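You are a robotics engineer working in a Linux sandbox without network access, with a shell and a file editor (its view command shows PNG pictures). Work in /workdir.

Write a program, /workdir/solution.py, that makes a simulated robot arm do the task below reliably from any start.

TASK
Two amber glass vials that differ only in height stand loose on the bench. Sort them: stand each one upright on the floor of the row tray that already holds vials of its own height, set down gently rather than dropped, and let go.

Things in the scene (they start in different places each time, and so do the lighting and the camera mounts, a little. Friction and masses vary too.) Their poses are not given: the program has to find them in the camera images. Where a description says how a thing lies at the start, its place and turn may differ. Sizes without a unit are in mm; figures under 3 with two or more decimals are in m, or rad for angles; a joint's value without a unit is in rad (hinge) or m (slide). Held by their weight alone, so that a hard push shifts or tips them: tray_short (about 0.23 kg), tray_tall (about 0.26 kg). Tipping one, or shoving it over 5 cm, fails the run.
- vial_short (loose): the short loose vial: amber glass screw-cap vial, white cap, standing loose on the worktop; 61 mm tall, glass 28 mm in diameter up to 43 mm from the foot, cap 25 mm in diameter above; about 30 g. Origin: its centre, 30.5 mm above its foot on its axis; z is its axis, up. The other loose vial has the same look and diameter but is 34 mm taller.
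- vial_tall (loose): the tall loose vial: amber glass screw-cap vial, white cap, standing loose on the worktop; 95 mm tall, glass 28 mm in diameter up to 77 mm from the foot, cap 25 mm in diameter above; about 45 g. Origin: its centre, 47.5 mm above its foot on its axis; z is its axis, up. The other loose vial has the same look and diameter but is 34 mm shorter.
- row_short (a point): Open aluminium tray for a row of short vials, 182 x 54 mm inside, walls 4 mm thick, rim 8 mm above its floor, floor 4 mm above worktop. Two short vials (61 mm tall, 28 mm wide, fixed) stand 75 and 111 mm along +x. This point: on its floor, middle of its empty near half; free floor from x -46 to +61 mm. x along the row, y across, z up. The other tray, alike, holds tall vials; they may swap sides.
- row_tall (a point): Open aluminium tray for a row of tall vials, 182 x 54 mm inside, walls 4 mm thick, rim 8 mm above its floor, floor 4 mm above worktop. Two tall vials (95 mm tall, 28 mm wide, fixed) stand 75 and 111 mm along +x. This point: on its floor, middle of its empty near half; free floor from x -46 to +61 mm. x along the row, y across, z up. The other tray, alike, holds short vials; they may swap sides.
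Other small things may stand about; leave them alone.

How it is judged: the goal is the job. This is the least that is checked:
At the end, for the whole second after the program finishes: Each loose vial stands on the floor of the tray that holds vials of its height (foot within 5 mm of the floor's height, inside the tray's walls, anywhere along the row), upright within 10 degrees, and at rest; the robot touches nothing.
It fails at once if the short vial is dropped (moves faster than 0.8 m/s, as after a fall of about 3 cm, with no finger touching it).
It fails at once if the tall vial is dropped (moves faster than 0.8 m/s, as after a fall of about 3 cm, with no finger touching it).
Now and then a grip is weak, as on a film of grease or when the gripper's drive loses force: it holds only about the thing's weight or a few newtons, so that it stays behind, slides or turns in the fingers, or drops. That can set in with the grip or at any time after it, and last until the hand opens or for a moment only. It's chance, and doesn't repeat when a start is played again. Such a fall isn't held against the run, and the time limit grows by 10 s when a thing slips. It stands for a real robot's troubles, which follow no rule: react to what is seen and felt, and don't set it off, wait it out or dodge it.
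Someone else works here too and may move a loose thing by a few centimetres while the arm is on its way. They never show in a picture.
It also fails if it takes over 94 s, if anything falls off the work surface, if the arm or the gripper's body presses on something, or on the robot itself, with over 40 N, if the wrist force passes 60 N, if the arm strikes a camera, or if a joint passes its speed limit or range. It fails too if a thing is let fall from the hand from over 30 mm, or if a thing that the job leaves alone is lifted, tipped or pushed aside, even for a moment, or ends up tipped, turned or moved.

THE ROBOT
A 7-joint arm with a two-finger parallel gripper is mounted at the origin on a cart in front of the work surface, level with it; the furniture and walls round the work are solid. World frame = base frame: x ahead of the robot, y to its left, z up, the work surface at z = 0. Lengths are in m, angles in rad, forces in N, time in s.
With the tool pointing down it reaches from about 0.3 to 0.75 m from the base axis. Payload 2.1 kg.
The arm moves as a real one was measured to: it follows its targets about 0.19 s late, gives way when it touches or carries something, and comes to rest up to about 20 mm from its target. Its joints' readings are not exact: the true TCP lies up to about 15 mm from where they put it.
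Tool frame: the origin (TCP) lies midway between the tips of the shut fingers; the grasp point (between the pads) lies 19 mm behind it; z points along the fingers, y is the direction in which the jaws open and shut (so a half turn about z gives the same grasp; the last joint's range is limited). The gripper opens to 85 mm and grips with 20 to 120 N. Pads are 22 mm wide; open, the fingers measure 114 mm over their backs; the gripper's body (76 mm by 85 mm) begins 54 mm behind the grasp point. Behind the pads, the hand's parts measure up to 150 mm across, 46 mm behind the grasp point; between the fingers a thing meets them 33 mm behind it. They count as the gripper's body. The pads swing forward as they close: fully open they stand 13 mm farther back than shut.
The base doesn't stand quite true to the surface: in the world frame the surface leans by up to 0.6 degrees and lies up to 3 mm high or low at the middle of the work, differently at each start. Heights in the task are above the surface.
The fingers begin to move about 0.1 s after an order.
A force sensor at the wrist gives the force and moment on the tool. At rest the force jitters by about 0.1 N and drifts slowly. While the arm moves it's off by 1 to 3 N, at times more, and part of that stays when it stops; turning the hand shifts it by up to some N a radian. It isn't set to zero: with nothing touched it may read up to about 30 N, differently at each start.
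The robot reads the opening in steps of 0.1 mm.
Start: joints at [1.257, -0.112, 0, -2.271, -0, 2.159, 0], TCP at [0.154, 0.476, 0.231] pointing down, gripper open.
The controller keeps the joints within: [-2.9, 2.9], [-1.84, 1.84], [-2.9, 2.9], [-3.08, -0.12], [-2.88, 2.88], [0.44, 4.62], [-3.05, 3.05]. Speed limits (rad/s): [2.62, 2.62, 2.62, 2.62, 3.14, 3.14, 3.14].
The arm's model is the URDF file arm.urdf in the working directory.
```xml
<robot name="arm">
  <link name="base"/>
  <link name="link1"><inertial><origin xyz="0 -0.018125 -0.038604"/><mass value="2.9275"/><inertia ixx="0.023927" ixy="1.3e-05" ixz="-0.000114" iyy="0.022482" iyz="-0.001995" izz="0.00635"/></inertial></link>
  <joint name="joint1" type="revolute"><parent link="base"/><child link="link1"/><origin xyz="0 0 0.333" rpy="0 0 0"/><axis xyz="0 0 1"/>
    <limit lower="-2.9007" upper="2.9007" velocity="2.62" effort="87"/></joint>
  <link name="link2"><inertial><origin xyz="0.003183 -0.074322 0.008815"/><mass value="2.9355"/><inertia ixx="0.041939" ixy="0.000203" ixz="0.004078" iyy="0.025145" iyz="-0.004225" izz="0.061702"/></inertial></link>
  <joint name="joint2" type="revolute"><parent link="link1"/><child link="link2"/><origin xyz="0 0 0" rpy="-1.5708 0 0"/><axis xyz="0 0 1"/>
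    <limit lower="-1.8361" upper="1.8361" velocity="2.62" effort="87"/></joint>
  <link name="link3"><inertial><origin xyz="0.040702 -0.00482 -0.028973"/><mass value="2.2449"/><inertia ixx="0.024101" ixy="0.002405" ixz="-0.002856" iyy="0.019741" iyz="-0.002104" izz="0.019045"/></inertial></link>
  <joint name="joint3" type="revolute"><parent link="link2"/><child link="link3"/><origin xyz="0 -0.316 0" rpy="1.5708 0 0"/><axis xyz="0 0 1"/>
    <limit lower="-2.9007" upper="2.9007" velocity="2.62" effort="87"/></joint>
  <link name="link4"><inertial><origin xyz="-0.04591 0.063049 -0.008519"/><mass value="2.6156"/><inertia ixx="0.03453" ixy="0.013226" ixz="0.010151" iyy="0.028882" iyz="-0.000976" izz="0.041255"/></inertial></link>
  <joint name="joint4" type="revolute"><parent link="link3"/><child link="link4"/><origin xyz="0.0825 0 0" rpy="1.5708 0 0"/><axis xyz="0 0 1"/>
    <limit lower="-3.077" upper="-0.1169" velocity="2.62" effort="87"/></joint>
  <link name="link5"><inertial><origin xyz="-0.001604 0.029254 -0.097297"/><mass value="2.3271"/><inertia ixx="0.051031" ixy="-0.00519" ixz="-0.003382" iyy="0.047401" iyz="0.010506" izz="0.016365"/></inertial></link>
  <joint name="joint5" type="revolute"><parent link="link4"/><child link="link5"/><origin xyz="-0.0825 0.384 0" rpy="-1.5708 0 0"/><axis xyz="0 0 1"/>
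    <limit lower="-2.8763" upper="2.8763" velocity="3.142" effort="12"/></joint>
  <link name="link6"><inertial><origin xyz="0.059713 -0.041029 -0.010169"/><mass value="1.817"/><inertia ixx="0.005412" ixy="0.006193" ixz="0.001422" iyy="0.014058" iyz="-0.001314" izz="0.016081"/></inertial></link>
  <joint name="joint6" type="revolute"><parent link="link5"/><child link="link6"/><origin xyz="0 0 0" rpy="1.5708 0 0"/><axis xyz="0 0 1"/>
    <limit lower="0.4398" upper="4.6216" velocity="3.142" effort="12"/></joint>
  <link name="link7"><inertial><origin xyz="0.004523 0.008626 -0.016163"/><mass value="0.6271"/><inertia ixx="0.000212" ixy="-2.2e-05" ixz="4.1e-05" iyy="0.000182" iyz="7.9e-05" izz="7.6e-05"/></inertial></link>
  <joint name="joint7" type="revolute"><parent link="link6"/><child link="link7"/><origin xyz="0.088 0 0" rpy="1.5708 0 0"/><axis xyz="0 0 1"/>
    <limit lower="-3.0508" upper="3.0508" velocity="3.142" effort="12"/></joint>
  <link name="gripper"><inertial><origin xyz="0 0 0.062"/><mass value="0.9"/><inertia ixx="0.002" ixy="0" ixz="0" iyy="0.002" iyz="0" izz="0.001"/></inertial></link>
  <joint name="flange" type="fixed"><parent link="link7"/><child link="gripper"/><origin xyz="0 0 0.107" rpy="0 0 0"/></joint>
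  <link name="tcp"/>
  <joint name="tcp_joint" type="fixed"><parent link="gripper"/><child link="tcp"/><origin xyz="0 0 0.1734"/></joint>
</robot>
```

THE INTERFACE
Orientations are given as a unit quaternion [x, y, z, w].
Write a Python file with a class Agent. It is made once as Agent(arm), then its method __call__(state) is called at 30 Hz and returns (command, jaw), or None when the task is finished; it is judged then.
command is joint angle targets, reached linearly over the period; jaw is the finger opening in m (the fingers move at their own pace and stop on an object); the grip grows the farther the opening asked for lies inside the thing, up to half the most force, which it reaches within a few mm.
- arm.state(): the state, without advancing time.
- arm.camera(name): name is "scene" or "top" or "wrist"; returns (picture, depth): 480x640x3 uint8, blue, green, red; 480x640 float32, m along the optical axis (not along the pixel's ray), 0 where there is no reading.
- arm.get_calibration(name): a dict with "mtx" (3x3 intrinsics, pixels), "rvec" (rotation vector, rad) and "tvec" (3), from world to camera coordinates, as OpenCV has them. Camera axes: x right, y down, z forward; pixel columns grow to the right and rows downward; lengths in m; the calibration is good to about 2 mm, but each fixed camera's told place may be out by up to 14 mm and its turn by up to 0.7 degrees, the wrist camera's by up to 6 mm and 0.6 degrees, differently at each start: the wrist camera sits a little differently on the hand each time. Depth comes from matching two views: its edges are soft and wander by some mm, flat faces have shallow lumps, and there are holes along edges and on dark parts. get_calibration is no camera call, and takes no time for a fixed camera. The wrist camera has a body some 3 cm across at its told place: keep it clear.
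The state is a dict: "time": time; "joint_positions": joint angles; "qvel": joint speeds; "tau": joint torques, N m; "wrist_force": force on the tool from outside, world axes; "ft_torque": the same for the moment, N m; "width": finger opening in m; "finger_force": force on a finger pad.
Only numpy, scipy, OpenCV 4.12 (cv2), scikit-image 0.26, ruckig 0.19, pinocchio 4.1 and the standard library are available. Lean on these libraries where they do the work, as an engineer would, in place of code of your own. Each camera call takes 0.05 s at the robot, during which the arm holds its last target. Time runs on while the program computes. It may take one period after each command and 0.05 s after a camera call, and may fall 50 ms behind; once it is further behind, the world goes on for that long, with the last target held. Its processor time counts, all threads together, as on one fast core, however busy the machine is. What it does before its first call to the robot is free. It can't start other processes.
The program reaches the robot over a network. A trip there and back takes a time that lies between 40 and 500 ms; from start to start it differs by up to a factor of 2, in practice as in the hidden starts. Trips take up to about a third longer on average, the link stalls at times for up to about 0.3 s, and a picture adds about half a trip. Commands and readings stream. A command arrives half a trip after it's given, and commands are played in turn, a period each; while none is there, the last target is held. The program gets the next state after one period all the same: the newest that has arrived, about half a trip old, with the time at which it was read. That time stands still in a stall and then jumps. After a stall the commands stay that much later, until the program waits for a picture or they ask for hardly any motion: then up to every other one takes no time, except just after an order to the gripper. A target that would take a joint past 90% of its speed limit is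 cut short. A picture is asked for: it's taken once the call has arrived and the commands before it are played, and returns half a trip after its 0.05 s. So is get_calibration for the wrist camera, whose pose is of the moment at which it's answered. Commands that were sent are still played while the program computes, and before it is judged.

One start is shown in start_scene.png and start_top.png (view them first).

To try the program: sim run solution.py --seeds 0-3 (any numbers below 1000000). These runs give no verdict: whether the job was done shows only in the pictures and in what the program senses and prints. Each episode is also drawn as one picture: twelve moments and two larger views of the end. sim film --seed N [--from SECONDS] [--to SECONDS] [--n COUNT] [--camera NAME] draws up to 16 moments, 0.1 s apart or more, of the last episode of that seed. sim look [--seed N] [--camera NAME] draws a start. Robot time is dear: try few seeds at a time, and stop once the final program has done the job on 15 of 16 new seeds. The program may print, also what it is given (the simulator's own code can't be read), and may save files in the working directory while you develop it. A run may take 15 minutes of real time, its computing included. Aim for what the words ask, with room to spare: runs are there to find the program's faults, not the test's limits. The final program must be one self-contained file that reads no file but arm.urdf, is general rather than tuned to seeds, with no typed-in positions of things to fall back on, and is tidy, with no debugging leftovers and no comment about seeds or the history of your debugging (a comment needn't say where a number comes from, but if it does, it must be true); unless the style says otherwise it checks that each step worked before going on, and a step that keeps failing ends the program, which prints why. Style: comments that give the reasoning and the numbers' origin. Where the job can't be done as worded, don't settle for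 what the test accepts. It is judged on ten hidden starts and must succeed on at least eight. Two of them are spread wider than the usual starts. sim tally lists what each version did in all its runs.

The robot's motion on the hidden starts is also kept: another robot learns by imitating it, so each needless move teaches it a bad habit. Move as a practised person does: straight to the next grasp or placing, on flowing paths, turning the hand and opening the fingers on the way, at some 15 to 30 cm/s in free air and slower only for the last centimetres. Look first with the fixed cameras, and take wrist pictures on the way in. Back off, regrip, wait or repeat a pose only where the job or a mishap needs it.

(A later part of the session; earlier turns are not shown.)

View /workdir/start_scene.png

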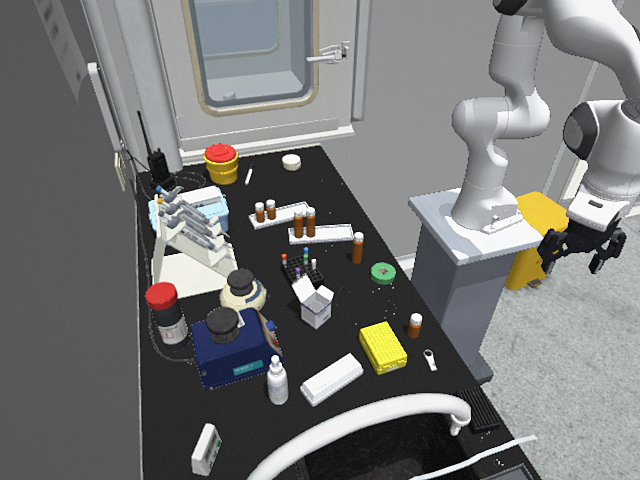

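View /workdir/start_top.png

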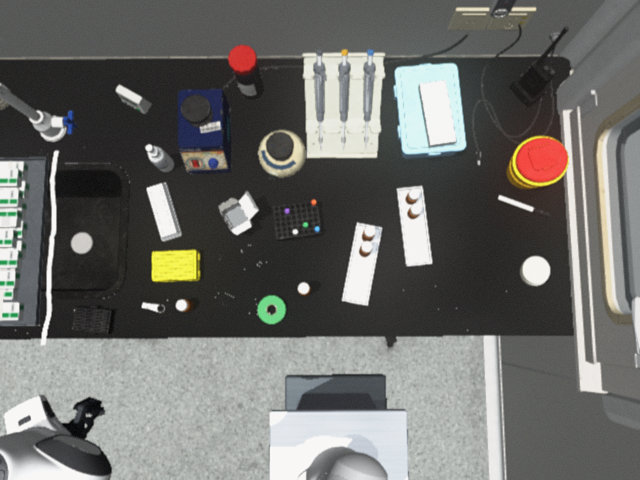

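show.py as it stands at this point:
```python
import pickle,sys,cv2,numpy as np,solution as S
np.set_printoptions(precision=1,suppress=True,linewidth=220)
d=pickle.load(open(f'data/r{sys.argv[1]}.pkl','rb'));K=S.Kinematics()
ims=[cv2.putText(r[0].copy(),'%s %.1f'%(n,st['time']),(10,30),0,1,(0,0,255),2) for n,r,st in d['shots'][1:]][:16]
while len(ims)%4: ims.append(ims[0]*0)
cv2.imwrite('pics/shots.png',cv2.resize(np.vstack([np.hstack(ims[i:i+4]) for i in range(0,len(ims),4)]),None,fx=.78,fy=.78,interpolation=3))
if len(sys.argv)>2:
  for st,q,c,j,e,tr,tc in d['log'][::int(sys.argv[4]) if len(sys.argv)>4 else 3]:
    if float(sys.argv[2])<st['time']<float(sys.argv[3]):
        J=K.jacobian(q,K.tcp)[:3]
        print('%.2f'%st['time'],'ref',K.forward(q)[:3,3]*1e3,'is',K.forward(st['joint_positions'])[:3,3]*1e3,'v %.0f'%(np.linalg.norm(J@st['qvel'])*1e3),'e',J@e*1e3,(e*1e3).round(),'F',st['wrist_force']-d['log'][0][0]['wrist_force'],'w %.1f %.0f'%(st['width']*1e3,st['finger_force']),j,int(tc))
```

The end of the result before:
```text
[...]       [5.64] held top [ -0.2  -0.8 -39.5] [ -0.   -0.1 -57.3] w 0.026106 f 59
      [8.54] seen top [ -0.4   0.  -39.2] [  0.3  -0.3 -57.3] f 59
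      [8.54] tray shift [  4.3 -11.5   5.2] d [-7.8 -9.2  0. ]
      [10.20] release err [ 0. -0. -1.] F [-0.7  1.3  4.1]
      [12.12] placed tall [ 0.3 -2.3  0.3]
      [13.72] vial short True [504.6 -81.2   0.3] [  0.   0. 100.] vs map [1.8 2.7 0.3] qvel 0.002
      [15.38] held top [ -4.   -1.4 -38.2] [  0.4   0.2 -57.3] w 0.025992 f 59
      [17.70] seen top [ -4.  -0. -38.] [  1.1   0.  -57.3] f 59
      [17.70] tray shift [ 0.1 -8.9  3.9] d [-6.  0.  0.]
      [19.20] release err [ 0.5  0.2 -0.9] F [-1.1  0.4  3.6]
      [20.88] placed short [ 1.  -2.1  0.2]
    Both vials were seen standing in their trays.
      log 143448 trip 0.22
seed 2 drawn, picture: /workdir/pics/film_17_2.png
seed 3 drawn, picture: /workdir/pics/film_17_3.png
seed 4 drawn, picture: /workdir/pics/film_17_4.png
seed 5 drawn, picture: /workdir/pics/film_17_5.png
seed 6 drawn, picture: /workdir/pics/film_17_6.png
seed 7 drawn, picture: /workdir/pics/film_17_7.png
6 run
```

```bash
cd /workdir; cat > inject.py <<'E'

_B=Agent
class Agent(_B):
    n=0
    def __call__(s,st):
        r=super().__call__(st)
        if r is None: return r
        if s.held is not None or s.n>0: s.n+=1
        return (r[0],0.034) if 19<=s.n<27 else r
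E
cat dev.py inject.py > drop.py; sim run drop.py --seeds 5-6
```

```text
seed 5: ran (36.24 s, 0.4 s of it while the program computed)
  peaks (forces smoothed over 0.04 s; joint_speed as a share of its limit): {'wrist_N': 29.91, 'joint_speed': 0.32}
  printed:
      [3.63] vial tall True [402.1 273.3   0.5] [  0.   0. 100.] vs map [10.6 -1.9  0.5] qvel 0.021
      [5.13] held top [ -0.4  -0.1 -40.1] [  0.   -0.  -57.3] w 0.026106 f 59
    7.0 s, tall vial: it slipped out of the fingers.
      [10.86] choose None cpu 0.012
      [13.63] vial tall True [552.3 260.2  13.4] [ 50.  -86.6   0.9] vs map [ 12.2 -16.9 -33.7] qvel 0.011
      [13.63] choose (array([-60. ,  44.5,  -0. ]), 0.058, 9) cpu 0.004
      [15.43] vial tall False [555.  237.9   0. ] [  0.   0. 100.] vs map [-21.   18.9  33.7] qvel 0.026
      [16.42] vial tall False [554.  237.1   0. ] [  0.   0. 100.] vs map [-1.  -0.8  0. ] qvel 0.013
      [16.98] vial tall False [554.2 237.2   0. ] [  0.   0. 100.] vs map [0.2 0.1 0. ] qvel 0.003
    17.0 s, tall vial: the wrist camera gets no clear view of it.
      [18.66] vial tall True [551.4 261.7  13.4] [ 49.6 -86.8   0.7] vs map [ 20.7 -16.7 -33.8] qvel 0.001
      [20.34] vial tall False [554.5 237.6   0. ] [  0.   0. 100.] vs map [-20.4  17.1  33.8] qvel 0.016
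      [21.30] vial tall False [553.4 237.2   0. ] [  0.   0. 100.] vs map [-1.2 -0.4  0. ] qvel 0.012
      [21.81] vial tall False [554.1 237.1   0. ] [  0.   0. 100.] vs map [ 0.8 -0.1  0. ] qvel 0.003
    21.8 s, tall vial: the wrist camera gets no clear view of it.
      [23.51] vial tall True [551.7 261.3  13.6] [ 49.5 -86.9   0.4] vs map [ 21.1 -17.  -33.8] qvel 0.004
      [25.22] vial tall False [554.3 237.9   0. ] [  0.   0. 100.] vs map [-21.   17.8  33.8] qvel 0.017
      [26.23] vial tall False [553.5 237.2   0. ] [  0.   0. 100.] vs map [-0.8 -0.7  0. ] qvel 0.008
      [26.78] vial tall False [554.6 237.    0. ] [  0.   0. 100.] vs map [ 1.1 -0.1  0. ] qvel 0.008
    26.8 s, tall vial: the wrist camera gets no clear view of it.
      [28.58] vial tall True [552.6 258.6  13.4] [ 49.4 -87.    0.5] vs map [ 21.4 -19.8 -33.8] qvel 0.015
      [30.28] vial tall False [554.5 237.2   0. ] [  0.   0. 100.] vs map [-21.6  19.9  33.8] qvel 0.014
      [31.33] vial tall True [504.5 265.  -13. ] [ 79.2 -42.   44.2] vs map [-12.3   7.8 -39.6] qvel 0.004
      [32.77] vial tall True [545.9 251.2 -17.7] [ 30.8 -46.7  82.9] vs map [ 18.4 -15.9  13.7] qvel 0.016
    34.7 s, tall vial: the hand met something with 14 N.
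    Giving up: the tall vial is not in its tray after 5 attempts.
      log 425441 trip 0.31
seed 6: ran (23.28 s, 0.28 s of it while the program computed)
  peaks (forces smoothed over 0.04 s; joint_speed as a share of its limit): {'wrist_N': 7.21, 'joint_speed': 0.74}
  printed:
      [3.62] vial short True [446.3 267.2   0.3] [  0.   0. 100.] vs map [16.5  5.   0.3] qvel 0.027
      [5.17] held top [ -2.4   1.6 -39.5] [  0.1  -0.1 -57.3] w 0.026106 f 59
      [5.17] choose (array([-33.5,  -0.1,   0.1]), 0.044, 17) cpu 0.006
    7.0 s, short vial: it slipped out of the fingers.
      [9.54] vial short True [456.1 237.   13.6] [40.4 91.5 -0. ] vs map [ 15.8  34.  -16.9] qvel 0.001
      [9.54] choose (array([66.1, 38. ,  0. ]), 0.058, 6) cpu 0.004
      [11.51] vial short True [457.9 236.4  13.5] [40.6 91.4  0.1] vs map [ 1.9 -0.6 -0.1] qvel 0.002
      [11.51] choose (array([66.1, 37.9, -0. ]), 0.058, 7) cpu 0.004
      [13.05] held top [ 28.5  -1.9 -26.5] [ 45.3  -0.1 -35.1] w 0.025992 f 60
      [13.05] choose (array([ 56.4, -52.3,   0.2]), 0.044, 15) cpu 0.012
    14.5 s, short vial: the path leaves the arm's reach.
      [14.53] choose (array([ 56.4, -52.3,   0.2]), 0.044, 15) cpu 0.020
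      [16.43] seen top [ 28.3  -0.4 -25.8] [ 45.6  -0.6 -34.7] f 30
      [16.48] tray shift [ 2.8 -2.1  5. ] d [-15.6  -6.4   0. ]
      [16.48] choose (array([ 56.5, -52.3,  -0. ]), 0.044, 15) cpu 0.004
      [18.18] release err [-1.5  0.5 -3.6] F [0.2 0.8 2.2]
      [19.83] placed short [ 0.1  2.7 -0.3]
    20.5 s, tall vial: the path leaves the arm's reach.
    20.8 s, tall vial: the path leaves the arm's reach.
    21.1 s, tall vial: the path leaves the arm's reach.
    21.4 s, tall vial: the path leaves the arm's reach.
    21.7 s, tall vial: the path leaves the arm's reach.
    Giving up: the tall vial is not in its tray after 5 attempts.
      log 67429 trip 0.21
seed 5 drawn, picture: /workdir/pics/film_19_5.png
seed 6 drawn, picture: /workdir/pics/film_19_6.png
2 run
```

```bash
cd /workdir; python3 show.py 67429; mv pics/shots.png pics/shots2.png; python3 show.py 425441; cp data/r425441.pkl data/drop5.pkl; cp data/r67429.pkl data/drop6.pkl; python3 -c "
import pickle,numpy as np
np.set_printoptions(precision=2,suppress=True)
for l in pickle.load(open('data/drop6.pkl','rb'))['log'][::6]:
    if l[0]['time']>12.5: print(l[0]['time'],l[1])
"
```

View /workdir/pics/shots.png

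View /workdir/pics/shots2.png

View /workdir/pics/film_19_6.png

```text
12.5333 [ 0.65  0.74  0.01 -1.64 -0.33  1.78 -0.32]
12.75 [ 0.65  0.74  0.01 -1.64 -0.33  1.78 -0.32]
12.9 [ 0.65  0.74  0.01 -1.64 -0.33  1.78 -0.32]
13.1333 [ 0.65  0.74  0.01 -1.64 -0.33  1.78 -0.32]
13.35 [ 0.65  0.7   0.   -1.65 -0.32  1.75 -0.33]
13.55 [ 0.65  0.6   0.   -1.68 -0.32  1.71 -0.35]
13.75 [ 0.57  0.4   0.   -1.92 -0.29  1.91 -0.4 ]
13.95 [ 0.46  0.19  0.   -2.18 -0.24  2.15 -0.49]
14.1417 [ 0.34  0.02 -0.   -2.38 -0.13  2.36 -0.66]
14.35 [ 0.22 -0.12 -0.01 -2.54  0.08  2.52 -0.93]
14.5333 [ 0.13 -0.2  -0.02 -2.63  0.36  2.59 -1.25]
14.5917 [ 0.11 -0.2  -0.02 -2.64  0.42  2.6  -1.31]
14.925 [ 0.03 -0.22 -0.03 -2.67  0.66  2.6  -1.59]
15.15 [-0.13 -0.21 -0.04 -2.68  0.99  2.49 -2.01]
15.35 [-0.31 -0.12 -0.05 -2.65  1.19  2.32 -2.32]
15.525 [-0.41  0.05 -0.05 -2.6   1.31  2.23 -2.54]
15.7417 [-0.46  0.13 -0.05 -2.57  1.34  2.19 -2.62]
15.95 [-0.46  0.13 -0.04 -2.57  1.34  2.18 -2.63]
16.6833 [-0.47  0.14 -0.04 -2.58  1.34  2.19 -2.64]
16.875 [-0.49  0.17 -0.03 -2.59  1.34  2.2  -2.67]
17.05 [-0.49  0.24 -0.03 -2.56  1.38  2.21 -2.73]
17.2833 [-0.49  0.28 -0.03 -2.55  1.4   2.22 -2.76]
17.4833 [-0.5   0.29 -0.02 -2.55  1.41  2.22 -2.77]
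17.6667 [-0.5   0.3  -0.02 -2.54  1.41  2.22 -2.78]
17.875 [-0.5   0.32 -0.02 -2.54  1.42  2.22 -2.79]
18.0833 [-0.5   0.31 -0.02 -2.54  1.41  2.22 -2.77]
18.2583 [-0.5   0.3  -0.02 -2.55  1.4   2.22 -2.76]
18.475 [-0.5   0.3  -0.02 -2.55  1.4   2.22 -2.76]
18.6667 [-0.5   0.28 -0.02 -2.55  1.4   2.22 -2.75]
18.8833 [-0.51  0.19 -0.02 -2.58  1.35  2.21 -2.68]
19.0833 [-0.51  0.1  -0.02 -2.61  1.29  2.19 -2.59]
19.2833 [-0.52  0.07 -0.01 -2.62  1.28  2.19 -2.57]
19.9417 [-0.51  0.06 -0.01 -2.62  1.28  2.19 -2.56]
20.1417 [-0.47 -0.02 -0.01 -2.67  1.3   2.27 -2.48]
20.325 [-0.31 -0.19  0.   -2.77  1.33  2.5  -2.23]
20.525 [-0.2  -0.24  0.01 -2.8   1.3   2.66 -2.02]
20.7333 [-0.13 -0.25  0.01 -2.81  1.26  2.74 -1.88]
20.9417 [-0.09 -0.26  0.02 -2.82  1.19  2.8  -1.74]
21.1417 [-0.05 -0.26  0.02 -2.84  1.08  2.86 -1.55]
21.325 [-0.03 -0.26  0.02 -2.85  1.    2.88 -1.42]
21.5333 [-0.02 -0.27  0.02 -2.85  0.91  2.9  -1.31]
```

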